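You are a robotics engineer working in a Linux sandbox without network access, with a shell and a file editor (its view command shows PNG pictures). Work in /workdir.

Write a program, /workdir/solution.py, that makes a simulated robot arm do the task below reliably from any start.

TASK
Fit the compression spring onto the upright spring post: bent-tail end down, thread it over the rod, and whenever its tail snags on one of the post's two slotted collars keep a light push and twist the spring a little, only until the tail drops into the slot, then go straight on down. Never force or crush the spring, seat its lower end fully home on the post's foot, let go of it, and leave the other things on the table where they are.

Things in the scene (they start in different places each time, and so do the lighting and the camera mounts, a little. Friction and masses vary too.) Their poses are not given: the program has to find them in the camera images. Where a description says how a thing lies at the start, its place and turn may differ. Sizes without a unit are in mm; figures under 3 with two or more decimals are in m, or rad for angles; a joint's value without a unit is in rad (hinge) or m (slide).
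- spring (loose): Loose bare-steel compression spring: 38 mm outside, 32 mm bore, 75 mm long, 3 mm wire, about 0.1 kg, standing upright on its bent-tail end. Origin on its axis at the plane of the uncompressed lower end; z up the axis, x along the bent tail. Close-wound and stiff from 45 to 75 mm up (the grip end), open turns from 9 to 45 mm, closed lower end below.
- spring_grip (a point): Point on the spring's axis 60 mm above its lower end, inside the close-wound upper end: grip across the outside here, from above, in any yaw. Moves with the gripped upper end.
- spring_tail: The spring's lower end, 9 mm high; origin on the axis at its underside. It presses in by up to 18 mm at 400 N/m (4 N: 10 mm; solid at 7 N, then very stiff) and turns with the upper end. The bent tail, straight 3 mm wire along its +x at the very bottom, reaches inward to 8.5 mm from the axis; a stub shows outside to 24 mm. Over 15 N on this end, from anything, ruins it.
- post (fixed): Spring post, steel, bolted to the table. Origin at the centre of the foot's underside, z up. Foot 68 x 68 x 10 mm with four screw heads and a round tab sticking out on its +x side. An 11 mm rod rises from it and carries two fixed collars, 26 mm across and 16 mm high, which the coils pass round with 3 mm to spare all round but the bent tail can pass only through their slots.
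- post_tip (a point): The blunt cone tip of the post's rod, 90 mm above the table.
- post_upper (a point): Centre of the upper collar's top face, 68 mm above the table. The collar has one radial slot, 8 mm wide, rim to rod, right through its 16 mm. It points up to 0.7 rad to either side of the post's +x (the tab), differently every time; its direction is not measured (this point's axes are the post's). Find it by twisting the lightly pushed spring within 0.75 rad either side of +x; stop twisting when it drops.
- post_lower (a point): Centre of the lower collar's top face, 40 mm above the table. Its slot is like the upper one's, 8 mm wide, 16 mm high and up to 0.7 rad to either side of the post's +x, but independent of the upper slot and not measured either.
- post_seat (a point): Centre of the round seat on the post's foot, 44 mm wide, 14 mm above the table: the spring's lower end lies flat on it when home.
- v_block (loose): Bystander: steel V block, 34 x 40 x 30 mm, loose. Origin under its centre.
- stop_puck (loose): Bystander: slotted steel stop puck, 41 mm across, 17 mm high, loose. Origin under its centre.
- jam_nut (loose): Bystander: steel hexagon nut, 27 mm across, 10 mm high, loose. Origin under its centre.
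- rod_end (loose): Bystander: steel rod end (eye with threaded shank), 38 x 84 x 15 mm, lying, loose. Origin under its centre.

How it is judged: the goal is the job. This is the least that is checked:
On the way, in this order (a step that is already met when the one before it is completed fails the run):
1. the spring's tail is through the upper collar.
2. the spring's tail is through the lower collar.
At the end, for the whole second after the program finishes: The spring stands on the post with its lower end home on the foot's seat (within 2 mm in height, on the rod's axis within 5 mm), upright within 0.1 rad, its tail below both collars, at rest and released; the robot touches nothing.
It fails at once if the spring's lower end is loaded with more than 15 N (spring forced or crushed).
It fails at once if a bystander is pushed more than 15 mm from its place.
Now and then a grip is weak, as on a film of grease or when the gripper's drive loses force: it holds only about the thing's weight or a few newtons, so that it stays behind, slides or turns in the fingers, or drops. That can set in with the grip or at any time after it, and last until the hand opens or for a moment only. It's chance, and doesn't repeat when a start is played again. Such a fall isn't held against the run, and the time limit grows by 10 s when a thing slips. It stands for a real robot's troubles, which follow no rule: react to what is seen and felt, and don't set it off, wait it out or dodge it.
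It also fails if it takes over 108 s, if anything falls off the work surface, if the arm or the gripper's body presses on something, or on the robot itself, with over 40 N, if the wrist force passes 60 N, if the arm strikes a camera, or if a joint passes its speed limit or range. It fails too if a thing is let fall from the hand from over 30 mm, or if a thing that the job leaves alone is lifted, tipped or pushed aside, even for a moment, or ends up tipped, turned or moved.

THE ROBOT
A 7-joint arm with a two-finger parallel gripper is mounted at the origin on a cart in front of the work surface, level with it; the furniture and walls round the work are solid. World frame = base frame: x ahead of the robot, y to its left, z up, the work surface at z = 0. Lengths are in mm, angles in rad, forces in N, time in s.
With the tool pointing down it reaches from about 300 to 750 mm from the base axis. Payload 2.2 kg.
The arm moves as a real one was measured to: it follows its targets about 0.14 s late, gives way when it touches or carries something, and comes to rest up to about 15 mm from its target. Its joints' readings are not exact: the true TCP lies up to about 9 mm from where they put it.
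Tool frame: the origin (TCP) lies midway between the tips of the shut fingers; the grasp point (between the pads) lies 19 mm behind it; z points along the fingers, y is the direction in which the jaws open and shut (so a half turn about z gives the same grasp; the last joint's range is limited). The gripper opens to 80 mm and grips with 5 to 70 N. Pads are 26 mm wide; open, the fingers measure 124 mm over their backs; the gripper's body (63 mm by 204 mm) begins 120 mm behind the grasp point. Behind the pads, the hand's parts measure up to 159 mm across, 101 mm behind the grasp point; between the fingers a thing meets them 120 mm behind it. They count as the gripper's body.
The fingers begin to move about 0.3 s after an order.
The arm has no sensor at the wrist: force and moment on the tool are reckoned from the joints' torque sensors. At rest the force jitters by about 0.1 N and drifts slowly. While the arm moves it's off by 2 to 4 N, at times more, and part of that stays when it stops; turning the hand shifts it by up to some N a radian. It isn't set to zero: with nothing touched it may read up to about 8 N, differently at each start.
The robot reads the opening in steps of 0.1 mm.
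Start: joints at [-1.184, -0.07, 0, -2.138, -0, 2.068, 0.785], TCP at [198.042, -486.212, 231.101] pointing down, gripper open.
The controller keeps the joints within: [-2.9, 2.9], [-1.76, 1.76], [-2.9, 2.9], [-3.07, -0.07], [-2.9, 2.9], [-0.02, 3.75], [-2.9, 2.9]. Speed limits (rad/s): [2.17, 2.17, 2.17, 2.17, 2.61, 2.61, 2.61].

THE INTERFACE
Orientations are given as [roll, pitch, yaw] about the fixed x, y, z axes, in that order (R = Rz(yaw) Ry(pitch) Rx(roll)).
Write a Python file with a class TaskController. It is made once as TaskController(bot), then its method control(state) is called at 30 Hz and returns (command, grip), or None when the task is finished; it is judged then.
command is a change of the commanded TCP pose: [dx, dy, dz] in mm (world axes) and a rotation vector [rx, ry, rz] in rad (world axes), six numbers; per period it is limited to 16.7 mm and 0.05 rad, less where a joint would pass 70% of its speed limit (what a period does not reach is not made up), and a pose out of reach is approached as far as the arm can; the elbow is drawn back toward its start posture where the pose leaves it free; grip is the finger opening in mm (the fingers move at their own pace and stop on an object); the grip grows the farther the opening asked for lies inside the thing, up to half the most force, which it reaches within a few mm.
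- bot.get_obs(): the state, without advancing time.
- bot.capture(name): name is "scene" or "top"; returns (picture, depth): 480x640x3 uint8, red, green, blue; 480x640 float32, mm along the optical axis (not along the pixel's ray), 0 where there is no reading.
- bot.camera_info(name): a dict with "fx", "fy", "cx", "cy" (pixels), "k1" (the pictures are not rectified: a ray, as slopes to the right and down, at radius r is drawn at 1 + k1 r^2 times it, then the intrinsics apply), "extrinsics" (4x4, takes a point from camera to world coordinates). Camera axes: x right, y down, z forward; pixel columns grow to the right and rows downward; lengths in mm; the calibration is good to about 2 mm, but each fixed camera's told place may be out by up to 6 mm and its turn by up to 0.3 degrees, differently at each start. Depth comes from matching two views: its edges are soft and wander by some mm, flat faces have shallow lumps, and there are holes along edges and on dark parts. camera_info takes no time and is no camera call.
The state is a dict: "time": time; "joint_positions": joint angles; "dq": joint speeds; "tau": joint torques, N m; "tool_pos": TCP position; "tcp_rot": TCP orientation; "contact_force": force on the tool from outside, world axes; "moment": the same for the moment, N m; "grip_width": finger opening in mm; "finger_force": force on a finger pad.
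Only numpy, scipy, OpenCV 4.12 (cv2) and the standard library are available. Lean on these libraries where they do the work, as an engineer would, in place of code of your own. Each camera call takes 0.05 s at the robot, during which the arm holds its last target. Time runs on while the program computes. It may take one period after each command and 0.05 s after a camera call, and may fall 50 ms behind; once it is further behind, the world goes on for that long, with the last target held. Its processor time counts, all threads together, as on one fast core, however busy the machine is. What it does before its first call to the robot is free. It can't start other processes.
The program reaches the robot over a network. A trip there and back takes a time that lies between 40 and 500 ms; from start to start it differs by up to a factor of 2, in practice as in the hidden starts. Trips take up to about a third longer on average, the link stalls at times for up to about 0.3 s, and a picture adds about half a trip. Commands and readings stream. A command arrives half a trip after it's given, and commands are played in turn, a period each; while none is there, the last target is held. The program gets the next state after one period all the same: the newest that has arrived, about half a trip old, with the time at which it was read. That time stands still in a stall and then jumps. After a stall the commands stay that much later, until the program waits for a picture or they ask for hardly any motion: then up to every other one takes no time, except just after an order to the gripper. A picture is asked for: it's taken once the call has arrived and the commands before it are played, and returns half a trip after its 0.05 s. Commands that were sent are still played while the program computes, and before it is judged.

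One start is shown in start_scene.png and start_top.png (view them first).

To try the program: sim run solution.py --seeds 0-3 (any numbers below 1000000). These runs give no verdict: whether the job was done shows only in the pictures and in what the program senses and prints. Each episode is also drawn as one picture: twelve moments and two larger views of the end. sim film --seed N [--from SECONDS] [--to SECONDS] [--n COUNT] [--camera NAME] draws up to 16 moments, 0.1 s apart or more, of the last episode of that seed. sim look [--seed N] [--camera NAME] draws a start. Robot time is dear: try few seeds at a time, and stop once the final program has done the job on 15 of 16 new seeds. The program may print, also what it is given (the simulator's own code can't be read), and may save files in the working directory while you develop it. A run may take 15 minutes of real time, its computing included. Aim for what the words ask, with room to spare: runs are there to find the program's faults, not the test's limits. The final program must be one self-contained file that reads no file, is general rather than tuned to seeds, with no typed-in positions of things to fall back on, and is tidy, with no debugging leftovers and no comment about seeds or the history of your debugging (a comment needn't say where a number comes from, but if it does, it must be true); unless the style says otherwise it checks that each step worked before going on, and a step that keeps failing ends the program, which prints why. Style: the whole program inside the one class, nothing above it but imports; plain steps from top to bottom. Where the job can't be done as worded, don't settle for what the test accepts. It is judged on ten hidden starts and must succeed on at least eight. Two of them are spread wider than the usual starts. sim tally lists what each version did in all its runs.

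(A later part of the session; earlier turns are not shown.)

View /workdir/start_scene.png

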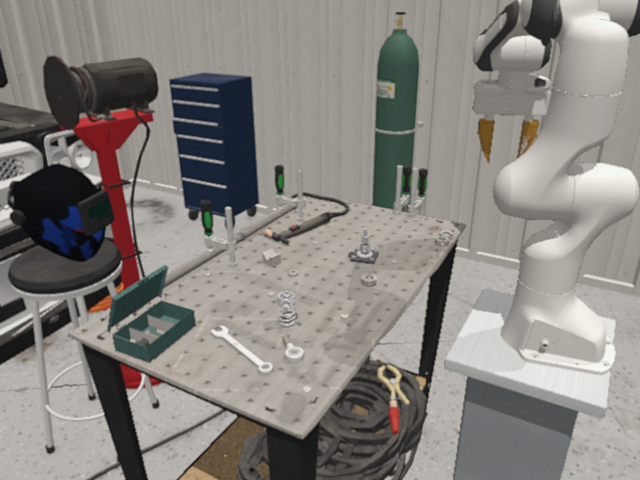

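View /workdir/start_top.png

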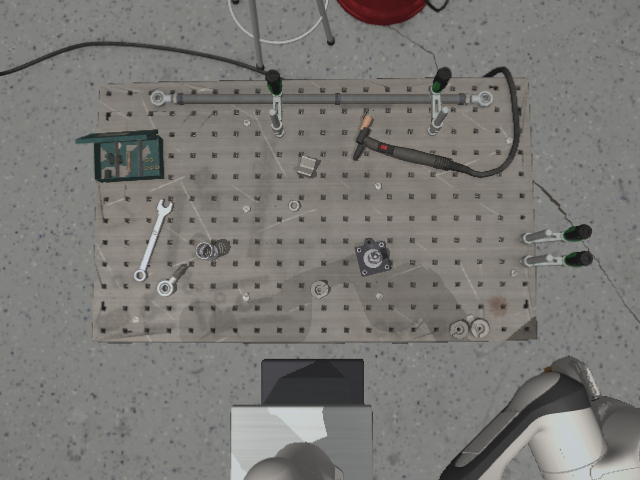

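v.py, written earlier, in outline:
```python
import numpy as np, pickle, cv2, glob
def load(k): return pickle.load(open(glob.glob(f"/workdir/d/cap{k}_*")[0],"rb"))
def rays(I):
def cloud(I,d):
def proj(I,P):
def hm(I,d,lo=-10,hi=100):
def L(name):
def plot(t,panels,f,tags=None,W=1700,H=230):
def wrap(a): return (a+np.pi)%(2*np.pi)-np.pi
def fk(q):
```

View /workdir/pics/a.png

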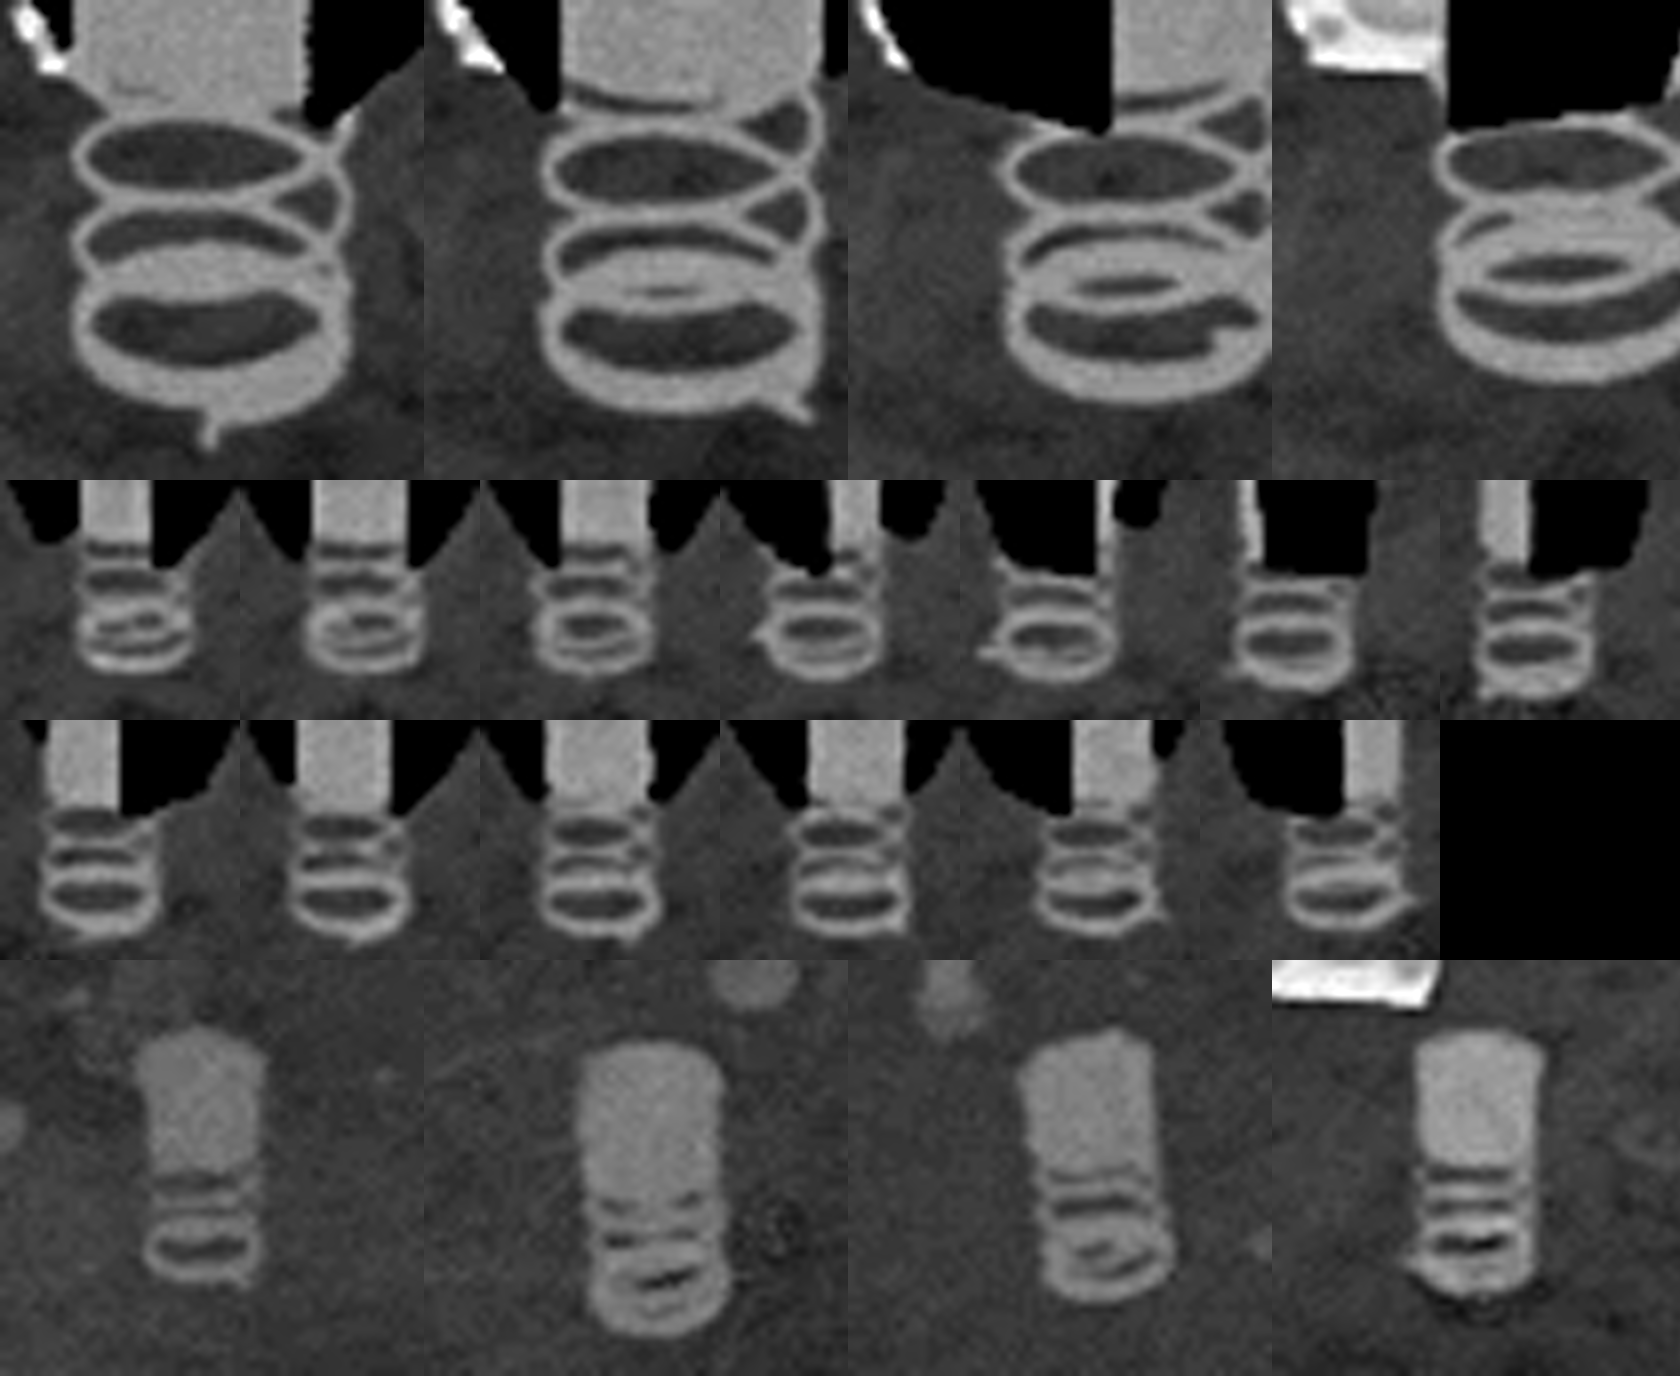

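```bash
cd /workdir; cat > fit.py <<'E'
from v import *
from scipy.spatial import cKDTree
from scipy import optimize, ndimage
from scipy.spatial.transform import Rotation as Rot
np.set_printoptions(precision=3,suppress=True,linewidth=150)
D,A=L('e1'); I=D['cams']['scene']
V=[]
for cam,tag,(im,d),st in D['pics']:
    if tag in('close',):
        u,v=proj(I,st['tool_pos']-[0,0,15]).astype(int); h=34
        l=np.log(im[v-20:v+50,u-h:u+h].astype(float)+1); x=l[...,2]-l[...,0]; x-=np.median(x)
        ok=~ndimage.binary_dilation((x<-.06)|(x>.12),iterations=2)
        V.append((x,ok,np.array([u-h,v-20]),st))
def wire(kn,zs,r=17.5):
    t=np.arange(0,kn[-1],.012); z=np.interp(t,kn,zs)
    H=np.c_[r*np.cos(2*np.pi*t),r*np.sin(2*np.pi*t),z]
    return np.r_[H,np.c_[np.arange(10,23,.5),np.zeros(26),np.full(26,1.5)]]
def render(P,o,shape,rw,sig,S=2):
    px=proj(I,P)-o; mm=np.mean((P-I['extrinsics'][:3,3])@I['extrinsics'][:3,2])/I['fx']
    g=np.dstack(np.meshgrid((np.arange(shape[1]*S)+.5)/S-.5,(np.arange(shape[0]*S)+.5)/S-.5))
    d=cKDTree(px).query(g,distance_upper_bound=4)[0]
    a=np.clip(.5+(rw/mm-d)*S,0,1); a=ndimage.gaussian_filter(a,sig*S)
    return a.reshape(shape[0],S,shape[1],S).mean((1,3))
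def res(p,show=False):
    yaw,t1,z1,t2,z2,rw,sig,gain=p[:8]; W=wire([0,t1,t2,t2+4],[1.5,z1,z2,z2+12]); out=[];ims=[]
    for k,(x,ok,o,st) in enumerate(V):
        R=Rot.from_euler('z',st['tcp_rot'][2]+yaw); dx,dz=p[8+2*k:10+2*k]
        P=R.apply(W)+st['tool_pos']+[dx*.89,dx*.45,dz-44]
        a=render(P,o,x.shape,rw,sig); ok=ok.copy(); ok[:12]=0
        out.append((x-gain*a)[ok]); ims.append(np.vstack([x,gain*a,(x-gain*a)*ok+.03]))
    if show: cv2.imwrite('pics/a.png',cv2.resize(np.clip(np.hstack(ims)*2000+40,0,255).astype(np.uint8),None,fx=6,fy=6,interpolation=0))
    return np.concatenate(out)
best=[]
p=np.r_[.5,2,7.5,5,45,1.5,.6,.08,[0,0]*4]
for k in range(4):
    b=None
    for dx in range(-10,11,3):
        for dz in range(-10,11,2):
            x,ok,o,st=V[k]; P=Rot.from_euler('z',st['tcp_rot'][2]+.5).apply(wire([0,2,5,9],[1.5,7.5,45,57]))+st['tool_pos']+[dx*.89,dx*.45,dz-44]
            ok=ok.copy(); ok[:12]=0
            e=((x-.08*render(P,o,x.shape,1.5,.6,1))[ok]**2).sum()
            if b is None or e<b[0]: b=(e,dx,dz)
    p[8+2*k:10+2*k]=b[1:]
print(p)
for t1,t2 in ((2,5),(1.5,4.5),(2,4.5)):
    p[1]=t1;p[3]=t2
    r=optimize.least_squares(res,p+1e-3,diff_step=3e-3,loss='soft_l1',f_scale=.01,max_nfev=30); print(r.cost,r.x); best.append((r.cost,list(r.x)))
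res(np.array(min(best)[1]),True)
E
python3 fit.py
```

View /workdir/pics/a.png

```text
[  0.5    2.     7.5    5.    45.     1.5    0.6    0.08  -1.   -10.    -4.   -10.   -10.   -10.   -10.    -6.  ]
0.4427451588142451 [  0.557   1.993   7.06    5.003  47.142   1.276   0.488   0.076   0.473 -11.345  -5.49  -11.968 -10.642  -9.785 -11.423  -6.101]
0.4426059920716498 [  0.556   1.992   7.038   5.002  47.096   1.277   0.486   0.076   0.464 -11.327  -5.489 -11.941 -10.641  -9.768 -11.432  -6.094]
0.44316868644860347 [  0.557   1.991   7.033   5.012  47.231   1.278   0.488   0.076   0.483 -11.329  -5.488 -11.953 -10.64   -9.774 -11.422  -6.094]
```

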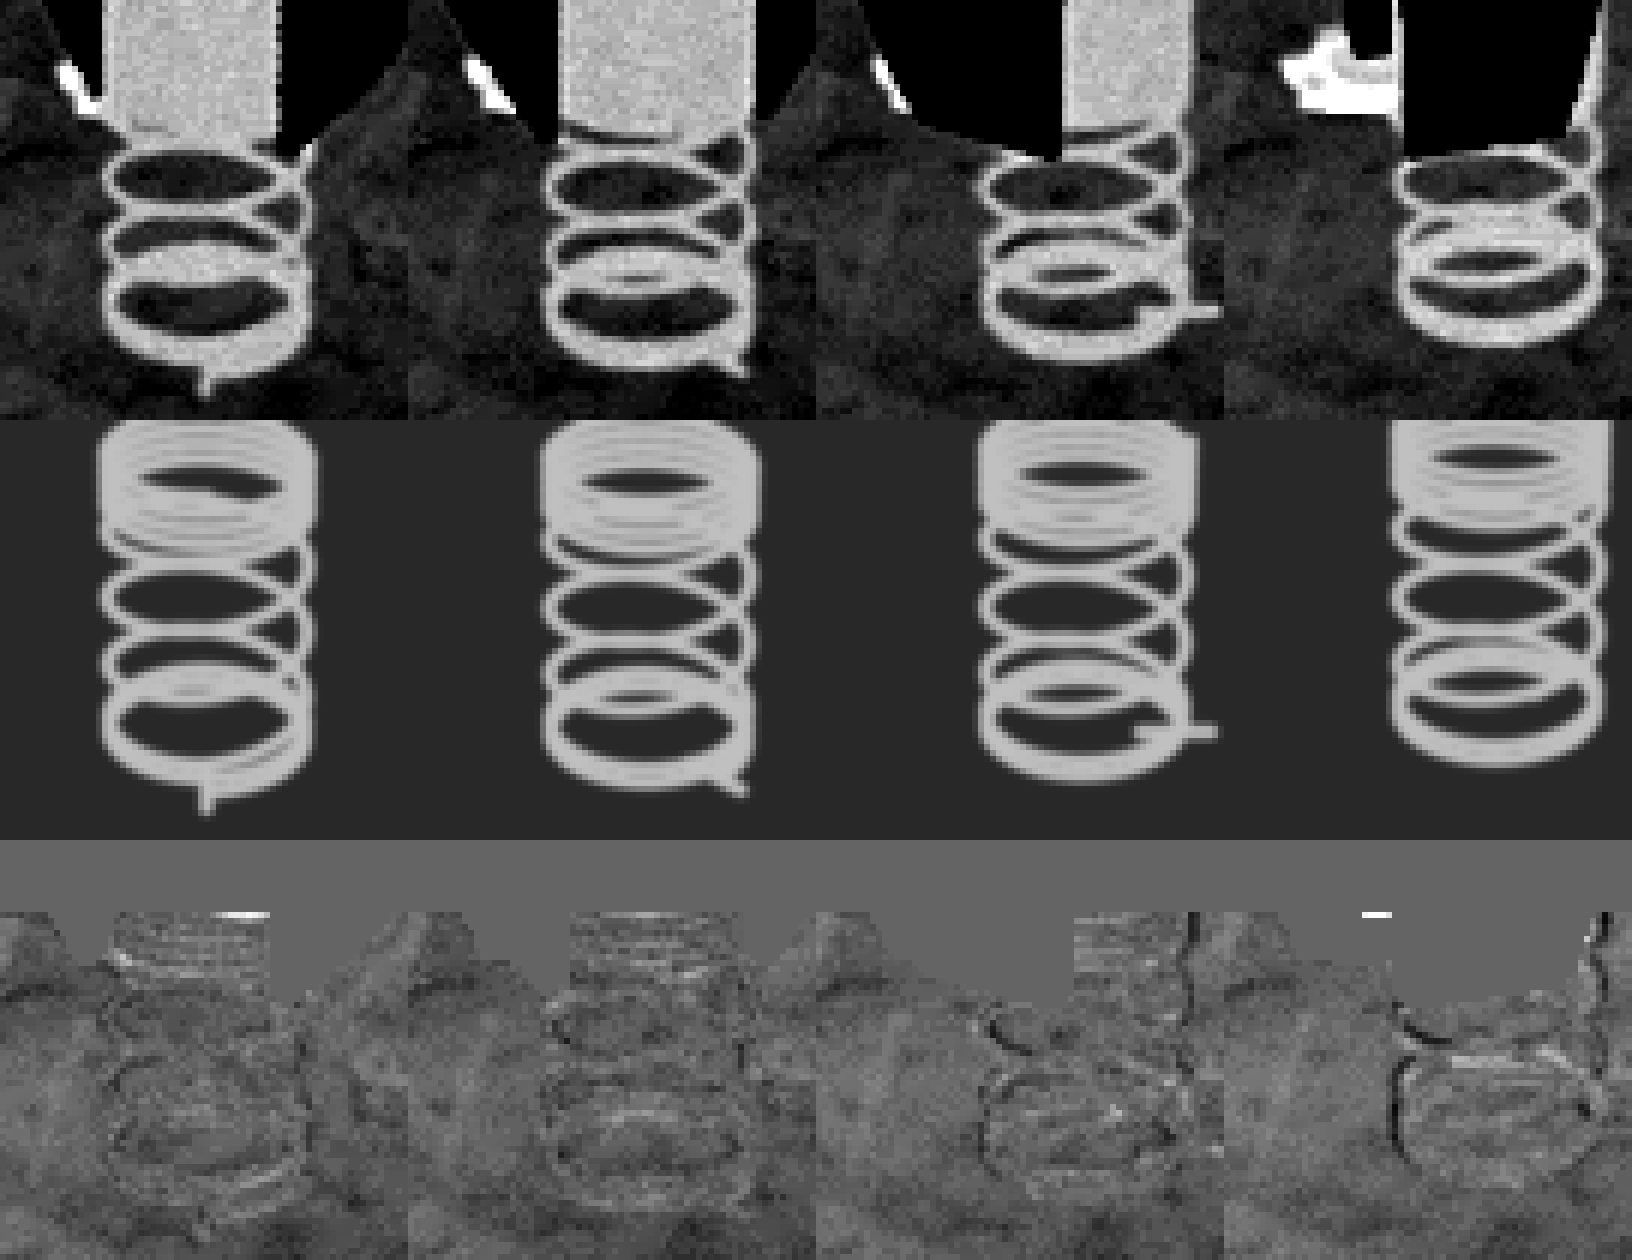

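```bash
cd /workdir; cat > solution.py <<'E'
import cv2
import numpy as np
from scipy import ndimage, optimize, spatial
from scipy.spatial.transform import Rotation


class TaskController:
    """Fits the spring onto the post. Lengths are in mm, angles in rad, times in s."""

    RATE = 30
    OPEN, SHUT_ON_SPRING, SHUT_ON_COLLAR = 80.0, 28.0, 21.0
    TIP, UPPER, LOWER, SEAT = 90.0, 68.0, 40.0, 14.0
    GRASP_HEIGHT = 43.0
    SAG = 2.5
    SWEEP = 0.75
    PUSH = 18.0
    UP = np.array([0.0, 0.0, 1.0])

    def __init__(self, bot):
        self.bot = bot
        self.cams = {name: bot.camera_info(name) for name in ("top", "scene")}
        self.state = bot.get_obs()
        self.goal = self.state["tool_pos"].copy()
        self.yaw = self.state["tcp_rot"][2]
        self.sent = (self.goal.copy(), self.yaw)
        self.held = np.zeros(3)
        self.trim = np.zeros(3)
        self.centring = False
        self.grip = self.OPEN
        self.steel = 0.045
        self.plan = self.run()

    def control(self, state):
        self.fresh = state["time"] > self.state["time"]
        self.state = state
        try:
            next(self.plan)
        except StopIteration:
            return None
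        except RuntimeError as reason:
            print("Stopped:", reason)
            return None
        if self.centring and self.fresh:
            self.trim[:2] = np.clip(self.trim[:2] + 1.3 / self.RATE * (self.goal - self.point())[:2], -14, 14)
        target = self.goal + self.trim - self.pointing_down(self.yaw).apply(self.held)
        command = np.r_[target - self.sent[0], 0, 0, self.yaw - self.sent[1]]
        self.sent = (target, self.yaw)
        return command, self.grip

    # ------------------------------------------------------------------ the job

    def run(self):
        self.survey()
        yield from self.gauge_post()
        yield from self.pick_up()
        yield from self.line_up()
        for collar in (self.UPPER, self.LOWER):
            yield from self.pass_collar(collar)
        yield from self.seat()
        yield from self.let_go()

    def survey(self):
        top = [self.bot.capture("top") for _ in range(2)]
        scene = self.bot.capture("scene")
        spots = self.raised_spots(*self.heights("top", [depth for _, depth in top]))
        picture = top[0][0].astype(np.float32)
        self.post_seen, self.post_yaw = self.find_post(picture, spots)
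        self.spring_seen = self.find_spring(picture, spots, *self.heights("scene", [scene[1]]))
        self.standing = self.fit_spring(scene[0], self.spring_seen - self.SAG * self.UP, None, 22, self.SAG)
        self.steel = self.standing["steel"]
        self.backdrop = self.without_spring(scene[0], self.standing["base"])
        print("survey", self.post_seen, self.post_yaw, self.spring_seen, self.standing)

    def gauge_post(self):
        self.post = np.r_[self.post_seen[:2], 0]
        first = np.arctan2(self.post[1], self.post[0]) - 0.4
        yield from self.move(self.post + 135 * self.UP, first)
        for yaw in (first, first + np.pi / 2):
            yield from self.move(self.post + 56 * self.UP, yaw, speed=200)
            yield from self.wait(0.2)
            yield from self.squeeze(self.SHUT_ON_COLLAR, speed=70)
            self.goal[:2] = self.state["tool_pos"][:2]
            yield from self.wait(0.6)
            jaws = self.rotation().apply([0, 1, 0]) * [1, 1, 0]
            pad = self.state["tool_pos"] + self.rotation().apply([0, 0, -6])
            self.post = self.post + jaws * (jaws @ (pad - self.post))
            print("gauge", self.state["time"], self.post - self.post_seen, self.state["grip_width"], self.state["finger_force"])
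            yield from self.release()
        yield from self.move(self.post + 130 * self.UP, self.yaw)

    def grasp_yaw(self, spring, tail):
        yaws = np.arctan2(spring[1], spring[0]) + 0.785 + np.linspace(-2.5, 2.5, 101)
        at_post = self.wrap(np.arctan2(self.post[1], self.post[0]) + 0.785 - (self.post_yaw + yaws - tail))
        cost = np.abs(np.cos(yaws - tail)) + 0.03 * np.abs(yaws - self.yaw) + 10 * np.maximum(np.abs(at_post) - 1.7, 0)
        return yaws[cost.argmin()]

    def pick_up(self):
        spring = np.r_[(self.spring_seen + self.post - self.post_seen)[:2], 0]
        yaw = self.grasp_yaw(spring, self.standing["yaw"])
        yield from self.move(spring + 125 * self.UP, yaw)
        yield from self.move(spring + 100 * self.UP, yaw)
        self.centring = True
        yield from self.move(spring + self.GRASP_HEIGHT * self.UP, yaw, speed=70)
        yield from self.settle(1.0, 1.0)
        self.centring = False
        yield from self.squeeze(self.SHUT_ON_SPRING, speed=70)
        self.hold([0, 0, self.state["tool_pos"][2] + self.SAG])
        self.tail = self.standing["yaw"] - yaw
        start = self.point()
        yield from self.move(self.goal + 32 * self.UP, yaw, speed=80)
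        yield from self.wait(0.3)
        picture = self.look()
        expected = self.standing["base"] + self.point() - start
        seen = self.fit_spring(picture, expected, yaw + self.tail, 25, 0, self.backdrop)
        print("lift", self.state["time"], self.state["grip_width"], seen["base"] - expected, self.wrap(seen["yaw"] - yaw - self.tail), seen)

    def line_up(self):
        middle = np.arctan2(self.post[1], self.post[0]) + 0.785
        self.mid_yaw = middle + self.wrap(self.post_yaw - self.tail - middle)
        self.trim[:] = 0
        yield from self.move(self.goal * [1, 1, 0] + 65 * self.UP, self.yaw)
        away = (self.goal - self.post) * [1, 1, 0]
        yield from self.move(self.post + 70 * away / np.linalg.norm(away) + 125 * self.UP, self.mid_yaw + 0.5, speed=250)
        yield from self.move(self.post + 122 * self.UP, self.yaw)
        rows, sides, tails = [np.diag([0.1, 0.3, 0.02])], [np.array([0, 0, 0.02 * self.held[2]])], []
        shift = None
        for twist in (0.5, -0.65):
            yield from self.move(self.post + 108 * self.UP, self.mid_yaw + twist)
            self.centring = True
            yield from self.wait(0.4)
            picture = self.look()
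            if shift is None:
                shift = self.fit_foot(picture) - self.post
            seen = self.fit_spring(picture, self.point() + shift, self.hand_yaw() + self.tail, 20, 0, self.backdrop)
            across = self.image_axes(seen["base"])
            rows.append(across @ self.rotation().as_matrix())
            sides.append(across @ (seen["base"] - shift - self.state["tool_pos"]))
            tails.append(self.wrap(seen["yaw"] - self.hand_yaw() - self.tail))
            print("hover", self.state["time"], shift, seen["base"] - shift - self.point(), tails[-1], seen)
        self.shift = shift
        held = np.linalg.lstsq(np.vstack(rows), np.concatenate(sides), rcond=None)[0]
        print("held", held, self.held)
        self.hold(held)
        self.tail += np.mean(tails)
        self.mid_yaw -= np.mean(tails)
        yield from self.move(self.post + 96 * self.UP, self.yaw, speed=40)
        yield from self.settle(1.0, 2)
        yield from self.move(self.post + 76 * self.UP, self.yaw, speed=25)
        yield from self.settle(0.7, 2)
        self.rest_offset = self.point()[2] - self.goal[2]

    def pass_collar(self, collar):
        yield from self.move(self.post + (collar - self.PUSH - self.rest_offset) * self.UP, self.yaw, speed=20)
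        yield from self.wait(0.8)
        lag = self.point()[2] - self.goal[2] - self.rest_offset
        print("collar", self.state["time"], lag, self.point() - self.post)
        self.look()
        if lag < 3.5:
            return
        height = self.point()[2]
        side = 1 if self.yaw < self.mid_yaw else -1
        for end in (self.mid_yaw + side * self.SWEEP, self.mid_yaw - side * self.SWEEP):
            while abs(end - self.yaw) > 1e-6:
                if self.point()[2] < height - 2.5:
                    print("drop", self.state["time"], self.yaw - self.mid_yaw)
                    yield from self.wait(0.8)
                    self.look()
                    return
                if self.fresh:
                    self.yaw += np.clip(end - self.yaw, -0.22 / self.RATE, 0.22 / self.RATE)
                yield
        raise RuntimeError("no slot found")

    def seat(self):
        yield from self.move(self.post + (self.SEAT - 10 - self.rest_offset) * self.UP, self.yaw, speed=20)
        yield from self.wait(0.7)
        print("seat", self.state["time"], self.point()[2] - self.goal[2] - self.rest_offset, self.point() - self.post)
        self.look()

    def let_go(self):
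        self.centring = False
        yield from self.release()
        yield from self.move(self.goal + 110 * self.UP, self.yaw)
        yield from self.wait(0.3)
        expected = self.post + self.shift + (self.SEAT - self.SAG) * self.UP
        seen = self.fit_spring(self.look(), expected, self.yaw + self.tail, 20, self.SAG, self.backdrop)
        print("end", self.state["time"], seen["base"] - expected, self.wrap(seen["yaw"] - self.yaw - self.tail), seen)

    # ------------------------------------------------------------------ motion

    @staticmethod
    def wrap(angle):
        return (angle + np.pi) % (2 * np.pi) - np.pi

    @staticmethod
    def pointing_down(yaw):
        return Rotation.from_euler("xyz", [np.pi, 0, yaw])

    def rotation(self):
        return Rotation.from_euler("xyz", self.state["tcp_rot"])

    def hand_yaw(self):
        return self.yaw + self.wrap(self.state["tcp_rot"][2] - self.yaw)

    def point(self):
        return self.state["tool_pos"] + self.rotation().apply(self.held)

    def hold(self, offset):
        self.goal = self.goal + self.pointing_down(self.yaw).apply(np.subtract(offset, self.held))
        self.held = np.array(offset, float)

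    def wait(self, seconds):
        for _ in range(round(seconds * self.RATE)):
            yield

    def move(self, goal, yaw, speed=350):
        start, start_yaw = self.goal.copy(), self.yaw
        swing = np.arctan2(goal[1], goal[0]) - np.arctan2(start[1], start[0])
        seconds = max(np.linalg.norm(goal - start) / speed, abs(yaw - start_yaw) / 1.4, abs(yaw - start_yaw - swing) / 1.6)
        count = int((seconds + 0.4) * self.RATE)
        pace = np.minimum(np.minimum(np.arange(count), np.arange(count)[::-1]) + 0.5, 0.4 * self.RATE)
        for share in np.cumsum(pace) / pace.sum():
            self.goal = start + share * (goal - start)
            self.yaw = start_yaw + share * (yaw - start_yaw)
            yield

    def settle(self, tolerance, seconds):
        yield from self.wait(0.4)
        for _ in self.wait(seconds):
            if np.linalg.norm((self.goal - self.point())[:2]) < tolerance:
                return
            yield

    def squeeze(self, width, speed):
        while self.grip > width:
            self.grip = max(self.grip - speed / self.RATE, width)
            yield
        yield from self.wait(0.7)

    def release(self):
        self.grip = self.OPEN
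        for _ in self.wait(2.5):
            if self.state["grip_width"] > 55:
                return
            yield
        raise RuntimeError("the gripper does not open")

    def look(self):
        picture = self.bot.capture("scene")[0]
        self.state = self.bot.get_obs()
        return picture

    # ------------------------------------------------------------------ cameras

    def project(self, cam, points):
        info = self.cams[cam]
        local = (points - info["extrinsics"][:3, 3]) @ info["extrinsics"][:3, :3]
        ray = local[..., :2] / local[..., 2:]
        ray = ray * (1 + info["k1"] * (ray ** 2).sum(-1, keepdims=True))
        return ray * [info["fx"], info["fy"]] + [info["cx"], info["cy"]]

    def rays(self, cam, pixels):
        info = self.cams[cam]
        ray = (pixels - [info["cx"], info["cy"]]) / [info["fx"], info["fy"]]
        ray = ray / (1 + info["k1"] * (ray ** 2).sum(-1, keepdims=True))
        return np.dstack([ray, np.ones(ray.shape[:2])]) @ info["extrinsics"][:3, :3].T

    def image_axes(self, point):
        view = point - self.cams["scene"]["extrinsics"][:3, 3]
        right = np.cross(view, self.UP)
        axes = np.array([right, np.cross(right, view)])
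        return axes / np.linalg.norm(axes, axis=1, keepdims=True)

    def sample(self, cam, image, points):
        pixels = self.project(cam, points).astype(np.float32)
        return cv2.remap(image, pixels, None, cv2.INTER_LINEAR, borderMode=cv2.BORDER_REPLICATE)

    @staticmethod
    def grid(xs, ys):
        return np.dstack(np.meshgrid(xs, ys))

    def level_grid(self, centre, half, step):
        offsets = np.arange(-half, half + step / 2, step)
        return centre + np.pad(self.grid(offsets, offsets), ((0, 0), (0, 0), (0, 1)))

    def heights(self, cam, depths):
        count = (np.array(depths) > 0).sum(0)
        depth = np.sum(depths, 0) / np.maximum(count, 1)
        rays = self.rays(cam, self.grid(np.arange(640), np.arange(480)))
        cloud = self.cams[cam]["extrinsics"][:3, 3] + rays * depth[..., None]
        valid = count > 0
        table = cloud[::4, ::4][valid[::4, ::4]]
        basis, plane = np.c_[table[:, :2], np.ones(len(table))], np.zeros(3)
        for band in (25, 10, 5):
            near = (np.abs(table[:, 2] - basis @ plane) < band) & (table[:, 0] > 300)
            plane = np.linalg.lstsq(basis[near], table[near, 2], rcond=None)[0]
        return cloud, cloud[..., 2] - cloud[..., :2] @ plane[:2] - plane[2], valid

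    def raised_spots(self, cloud, height, valid):
        weight = cv2.GaussianBlur(valid.astype(np.float32), (0, 0), 5)
        smooth = cv2.GaussianBlur((valid * np.clip(height, 0, 150)).astype(np.float32), (0, 0), 5)
        smooth /= np.maximum(weight, 0.05)
        peaks = (smooth == cv2.dilate(smooth, np.ones((15, 15), np.uint8))) & (smooth > 9) & (smooth < 80)
        spots = []
        for row, col in np.argwhere(peaks):
            near = np.s_[max(row - 3, 0):row + 4, max(col - 3, 0):col + 4]
            if valid[near].any():
                spot = np.median((cloud[near] - height[near][..., None] * self.UP)[valid[near]], axis=0)
                if 250 < np.hypot(*spot[:2]) < 820:
                    spots.append(spot)
        return spots

    @staticmethod
    def blueness(picture):
        log = np.log(picture.astype(np.float32) + 2)
        return log[..., 2] - log[..., 0]

    @staticmethod
    def foot_shape(points, yaw):
        x = points[..., 0] * np.cos(yaw) + points[..., 1] * np.sin(yaw)
        y = points[..., 1] * np.cos(yaw) - points[..., 0] * np.sin(yaw)
        outline = np.minimum(np.maximum(abs(x), abs(y)) - 34, np.hypot(x - 36.5, y) - 11)
        bright = np.minimum(np.hypot(x, y) - 22, np.hypot(abs(x) - 25.5, abs(y) - 25.5) - 4.5)
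        return outline, bright

    def find_post(self, picture, spots):
        def template(points, yaw):
            outline, bright = self.foot_shape(points, yaw)
            return np.clip(0.5 - np.maximum(outline, -bright) / 4, 0, 1).astype(np.float32)

        dark_blue = self.blueness(picture) - 0.15 * np.log(picture[..., 1] + 5)
        around = self.level_grid(np.zeros(3), 52, 2)
        templates = {yaw: template(around, yaw) for yaw in np.arange(-np.pi, np.pi, 0.15)}
        score, centre, yaw = 0, None, 0
        for spot in spots:
            view = self.sample("top", dark_blue, self.level_grid(spot + 10 * self.UP, 72, 2))
            for turn, shape in templates.items():
                _, match, _, at = cv2.minMaxLoc(cv2.matchTemplate(view, shape, cv2.TM_CCOEFF_NORMED))
                if match > score:
                    score, centre, yaw = match, spot + [2 * at[0] - 20, 2 * at[1] - 20, 0], turn
        if score < 0.55:
            raise RuntimeError("the post is not in sight")
        view = self.sample("top", dark_blue, around + centre + 10 * self.UP)

        def misfit(p):
            outline, bright = self.foot_shape(around - [p[0], p[1], 0], p[2])
            return (p[3] + p[4] * np.clip(0.5 - np.maximum(outline, -bright) / 4, 0, 1) - view).ravel()

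        fit = optimize.least_squares(misfit, [0, 0, yaw, np.median(view), 0.2], loss="soft_l1", f_scale=0.05).x
        return centre + [fit[0], fit[1], 0], fit[2]

    def find_spring(self, picture, spots, cloud, height, valid):
        gray = np.log(picture.mean(2) + 5)
        tall = valid & (height > 40) & (height < 200)
        angles = np.linspace(0, 2 * np.pi, 36, endpoint=False)
        circle = np.c_[np.cos(angles), np.sin(angles), 0 * angles]
        score, centre = 0.15, None
        for spot in spots:
            near = height[tall][np.linalg.norm((cloud[tall] - spot)[:, :2], axis=1) < 50]
            if len(near) < 30 or np.percentile(near, 90) > 90 or np.linalg.norm(spot - self.post_seen) < 45:
                continue
            for half, step in ((28, 1), (1, 0.2)):
                trials = self.level_grid(spot, half, step).reshape(-1, 1, 3)
                inner, wire, outer = (self.sample("top", gray, trials + radius * circle + 71 * self.UP)
                                      for radius in (14, 17.5, 21))
                match = (np.clip(wire - inner, -0.3, 0.3) + np.clip(wire - outer, -0.3, 0.3)).mean(1)
                spot = trials[match.argmax(), 0]
            if match.max() > score:
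                score, centre = match.max(), spot
        return centre

    def window(self, base, radius, low, high):
        right, up = self.image_axes(base)
        corners = [base + side * radius * right + z * self.UP + edge * radius * 0.6 * up
                   for side in (-1, 1) for z, edge in ((low, -1), (high, 1))]
        pixels = self.project("scene", np.array(corners))
        (left, top), (right, bottom) = np.clip([pixels.min(0), pixels.max(0) + 1], 0, [640, 480]).astype(int)
        fine = self.grid(np.arange(left - 0.25, right - 0.5, 0.5), np.arange(top - 0.25, bottom - 0.5, 0.5))
        return np.s_[top:bottom, left:right], fine

    @staticmethod
    def as_pictured(cover):
        return cv2.resize(cv2.GaussianBlur(cover, (0, 0), 1.0), None, fx=0.5, fy=0.5, interpolation=cv2.INTER_AREA)

    def fit_foot(self, picture):
        area, fine = self.window(self.post, 75, -15, 25)
        blue = self.blueness(picture[area])
        blue = np.clip(blue - np.median(blue), 0, 0.3)
        eye, rays = self.cams["scene"]["extrinsics"][:3, 3], self.rays("scene", fine)
        right = self.image_axes(self.post)[0]

        def cover(p):
            base = self.post + p[0] * right + p[1] * self.UP
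            def level(z):
                return eye - base + rays * ((base[2] + z - eye[2]) / rays[..., 2:])
            outline = np.min([self.foot_shape(level(z), self.post_yaw)[0] for z in (0, 5, 10)], axis=0)
            bright = np.min([self.foot_shape(level(13), self.post_yaw)[1]]
                            + [np.linalg.norm(level(z)[..., :2], axis=2) - 13 for z in (26, 33, 40)], axis=0)
            return self.as_pictured(np.clip(0.5 - np.maximum(outline, -bright) / 3, 0, 1))

        shape = cover([0, 0]).astype(np.float32)
        _, _, _, at = cv2.minMaxLoc(cv2.matchTemplate(np.pad(blue, 10), shape, cv2.TM_CCOEFF))
        size = np.linalg.norm(self.post - eye) / self.cams["scene"]["fx"]
        fit = optimize.least_squares(lambda p: (p[2] * cover(p) - blue).ravel(),
                                     [(at[0] - 10) * size, (10 - at[1]) * size, 0.2], loss="soft_l1", f_scale=0.03).x
        self.dbg = (blue, fit[2] * cover(fit))
        return self.post + fit[0] * right + fit[1] * self.UP

    def without_spring(self, picture, base):
        blue = self.blueness(picture)
        area = self.window(base, 28, 0, 75)[0]
        blue[area] = np.median(blue[self.window(base, 60, -20, 75)[0]])
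        return blue

    @staticmethod
    def wire(yaw, squeeze):
        turns = np.arange(0, 14, 0.02)
        z = np.interp(turns, [0, 2, 5, 14], [1.5 + squeeze, 7 + squeeze, 47, 73.5])
        radius = np.r_[np.full(len(turns), 17.5), np.arange(10, 23)]
        angle = yaw + 2 * np.pi * np.pad(turns, (0, 13))
        return np.c_[radius * np.cos(angle), radius * np.sin(angle), np.pad(z, (0, 13), constant_values=z[0])]

    def fit_spring(self, picture, base, yaw, reach, squeeze, backdrop=None):
        area, fine = self.window(base, 28 + reach, -reach / 2, 75 + reach / 2)
        blue = self.blueness(picture[area])
        table = np.median(blue if backdrop is None else backdrop[area])
        behind = np.full_like(blue, table) if backdrop is None else backdrop[area]
        weight = np.minimum(picture[area].mean(2) / 110, 1).astype(np.float32)
        hidden = blue < table - 0.06
        if backdrop is None:
            hidden |= blue > table + 0.13
        weight[ndimage.binary_dilation(hidden)] = 0
        right, up = self.image_axes(base)
        size = np.linalg.norm(base - self.cams["scene"]["extrinsics"][:3, 3]) / self.cams["scene"]["fx"]

        def cover(side, rise, turn, lean):
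            wire = self.wire(turn, squeeze)
            points = base + wire + (side + lean * wire[:, 2:]) * right + rise * self.UP
            gap = spatial.cKDTree(self.project("scene", points)).query(fine, distance_upper_bound=1.5)[0]
            return self.as_pictured(np.clip(0.5 + 2 * (1.35 / size - gap), 0, 1))

        def misfit(p):
            return (weight * (behind + cover(*p[:4]) * (table + p[4] - behind) - blue)).ravel()

        contrast = weight * (table + self.steel - behind)
        evidence = np.clip(weight * (blue - behind), -np.abs(contrast) * 1.5, np.abs(contrast) * 1.5)
        margin = int(reach / size) + 1
        starts = []
        for turn in np.arange(0, 2 * np.pi, np.pi / 3) if yaw is None else [yaw]:
            shape = cover(0, 0, turn, 0).astype(np.float32)
            gain = (2 * cv2.matchTemplate(np.pad(evidence * contrast, margin), shape, cv2.TM_CCORR)
                    - cv2.matchTemplate(np.pad(contrast ** 2, margin), shape ** 2, cv2.TM_CCORR))
            at = cv2.minMaxLoc(gain)[3]
            starts.append([(at[0] - margin) * size, (margin - at[1]) * size / up[2], turn, 0, self.steel])
        fits = [optimize.least_squares(misfit, start, loss="soft_l1", f_scale=0.015, x_scale=[1, 1, 0.2, 0.03, 0.01],
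                                       max_nfev=12, ftol=1e-3) for start in starts]
        best = min(fits, key=lambda fit: fit.cost)
        side, rise, turn, lean, steel = best.x
        shape = cover(side, rise, turn, lean)
        near = (shape > 0.02).ravel()
        explained = 1 - np.sum(best.fun[near] ** 2) / np.sum((weight * (blue - behind)).ravel()[near] ** 2)
        self.dbg = (blue - table, (behind + shape * (table + steel - behind) - table) * (weight > 0))
        self.dbg2 = [(round(self.wrap(f.x[2]), 2), round(f.cost * 1e3, 1)) for f in fits]
        return {"base": base + side * right + rise * self.UP, "yaw": self.wrap(turn), "lean": lean, "steel": steel,
                "explained": explained}
E
cat > t1.py <<'E'
from v import *
from solution import TaskController as T
import time
np.set_printoptions(precision=2,suppress=True,linewidth=170,legacy='1.25')
class Bot:
    def __init__(s,D): s.D=D; s.n={'top':0,'scene':0}
    def camera_info(s,n): return s.D[n+'_info']
    def get_obs(s): return dict(tool_pos=np.zeros(3),tcp_rot=np.zeros(3),time=0)
    def capture(s,n): s.n[n]+=1; return s.D[n][s.n[n]-1]
def tile(ds,f,g=2000):
    H=max(d[0].shape[0] for d in ds)
    ims=[np.vstack([np.pad(x,((0,H-x.shape[0]),(0,1))) for x in d]) for d in ds]
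    im=np.clip(np.hstack(ims)*g+40,0,255).astype(np.uint8); s=min(6,1800/im.shape[1]); cv2.imwrite(f,cv2.resize(im,None,fx=s,fy=s,interpolation=cv2.INTER_CUBIC))
if __name__=="__main__":
  ds=[];fs=[]
  for k in range(4):
    D=load(k); c=T(Bot(D)); t=time.time(); c.survey(); print(time.time()-t,c.dbg2); ds.append(c.dbg)
    c.post=c.post_seen*[1,1,0]; t=time.time(); print(c.fit_foot(D['scene'][0][0])-c.post,time.time()-t); ds.append([x/3 for x in c.dbg])
  tile(ds,'pics/a.png')
  D,A=L('e1'); ds=[]
  for cam,tag,(im,d),st in D['pics']:
    if tag=='rot':
        t=time.time(); r=c.fit_spring(im,st['tool_pos']-[0,0,46],None,22,0,c.backdrop); print(round(wrap(r['yaw']-st['tcp_rot'][2]),3),r,c.dbg2,time.time()-t); ds.append(c.dbg)
  tile(ds[::2],'pics/b.png')
E
OMP_NUM_THREADS=1 python3 t1.py
```

View /workdir/pics/a.png

View /workdir/pics/b.png

```text
survey [ 517.45 -193.13   -2.97] 0.06533408968961565 [551.09  49.25  -3.76] {'base': array([555.51,  51.89,  -1.71]), 'yaw': 2.08723985222979, 'lean': 0.00037460618961928684, 'steel': 0.05079856611287814, 'explained': 0.9275364005109664}
1.7163279056549072 [(0.03, 69.4), (1.07, 60.4), (2.09, 54.5), (-3.13, 54.7), (-2.12, 62.4), (-1.07, 71.3)]
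[5.01 2.27 1.92] 0.8185625076293945
survey [ 597.59 -195.57    1.02] -0.33119777616304363 [525.59 220.48   1.94] {'base': array([522.71, 218.43, -13.68]), 'yaw': 0.038131937219073375, 'lean': 0.002538380885865185, 'steel': 0.06461816209843697, 'explained': 0.9464205196607712}
2.6980719566345215 [(0.04, 97.5), (1.0, 103.5), (2.1, 114.8), (-3.14, 127.0), (-2.11, 122.5), (-1.02, 109.0)]
[ -2.68  -1.42 -11.34] 0.6184952259063721
survey [ 559.54 -269.39    2.2 ] -0.3912929338125756 [642.27 159.41   2.05] {'base': array([633.64, 152.57,  -7.06]), 'yaw': -1.0878012797691774, 'lean': -0.01191279446354492, 'steel': 0.06752687611725039, 'explained': 0.9603065238908214}
2.446725606918335 [(0.01, 93.7), (1.05, 106.2), (2.04, 113.5), (-3.04, 101.3), (-2.02, 88.4), (-1.09, 83.3)]
[-10.19  -4.75  -1.99] 0.6235735416412354
survey [ 606.55 -115.86   -2.45] 0.35530284941363877 [473.2   45.44  -2.08] {'base': array([477.29,  47.49,  -1.44]), 'yaw': 1.0499038186780574, 'lean': 0.011231569882959168, 'steel': 0.08636398483288124, 'explained': 0.9561279681018499}
1.9585957527160645 [(-0.12, 159.8), (1.05, 152.3), (1.96, 163.0), (3.11, 186.2), (-2.06, 197.7), (-1.0, 175.5)]
[3.35 1.83 0.2 ] 0.537886381149292
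Traceback (most recent call last):
  File "/workdir/t1.py", line 23, in <module>
    t=time.time(); r=c.fit_spring(im,st['tool_pos']-[0,0,46],None,22,0,c.backdrop); print(round(wrap(r['yaw']-st['tcp_rot'][2]),3),r,c.dbg2,time.time()-t); ds.append(c.dbg)
                     ~~~~~~~~~~~~^^^^^^^^^^^^^^^^^^^^^^^^^^^^^^^^^^^^^^^^^^^^^^^^^
  File "/workdir/solution.py", line 451, in fit_spring
    gain = (2 * cv2.matchTemplate(np.pad(evidence * contrast, margin), shape, cv2.TM_CCORR)
                ~~~~~~~~~~~~~~~~~^^^^^^^^^^^^^^^^^^^^^^^^^^^^^^^^^^^^^^^^^^^^^^^^^^^^^^^^^^
cv2.error: OpenCV(4.12.0) /io/opencv/modules/imgproc/src/templmatch.cpp:1168: error: (-215:Assertion failed) (depth == CV_8U || depth == CV_32F) && type == _templ.type() && _img.dims() <= 2 in function 'matchTemplate'
```

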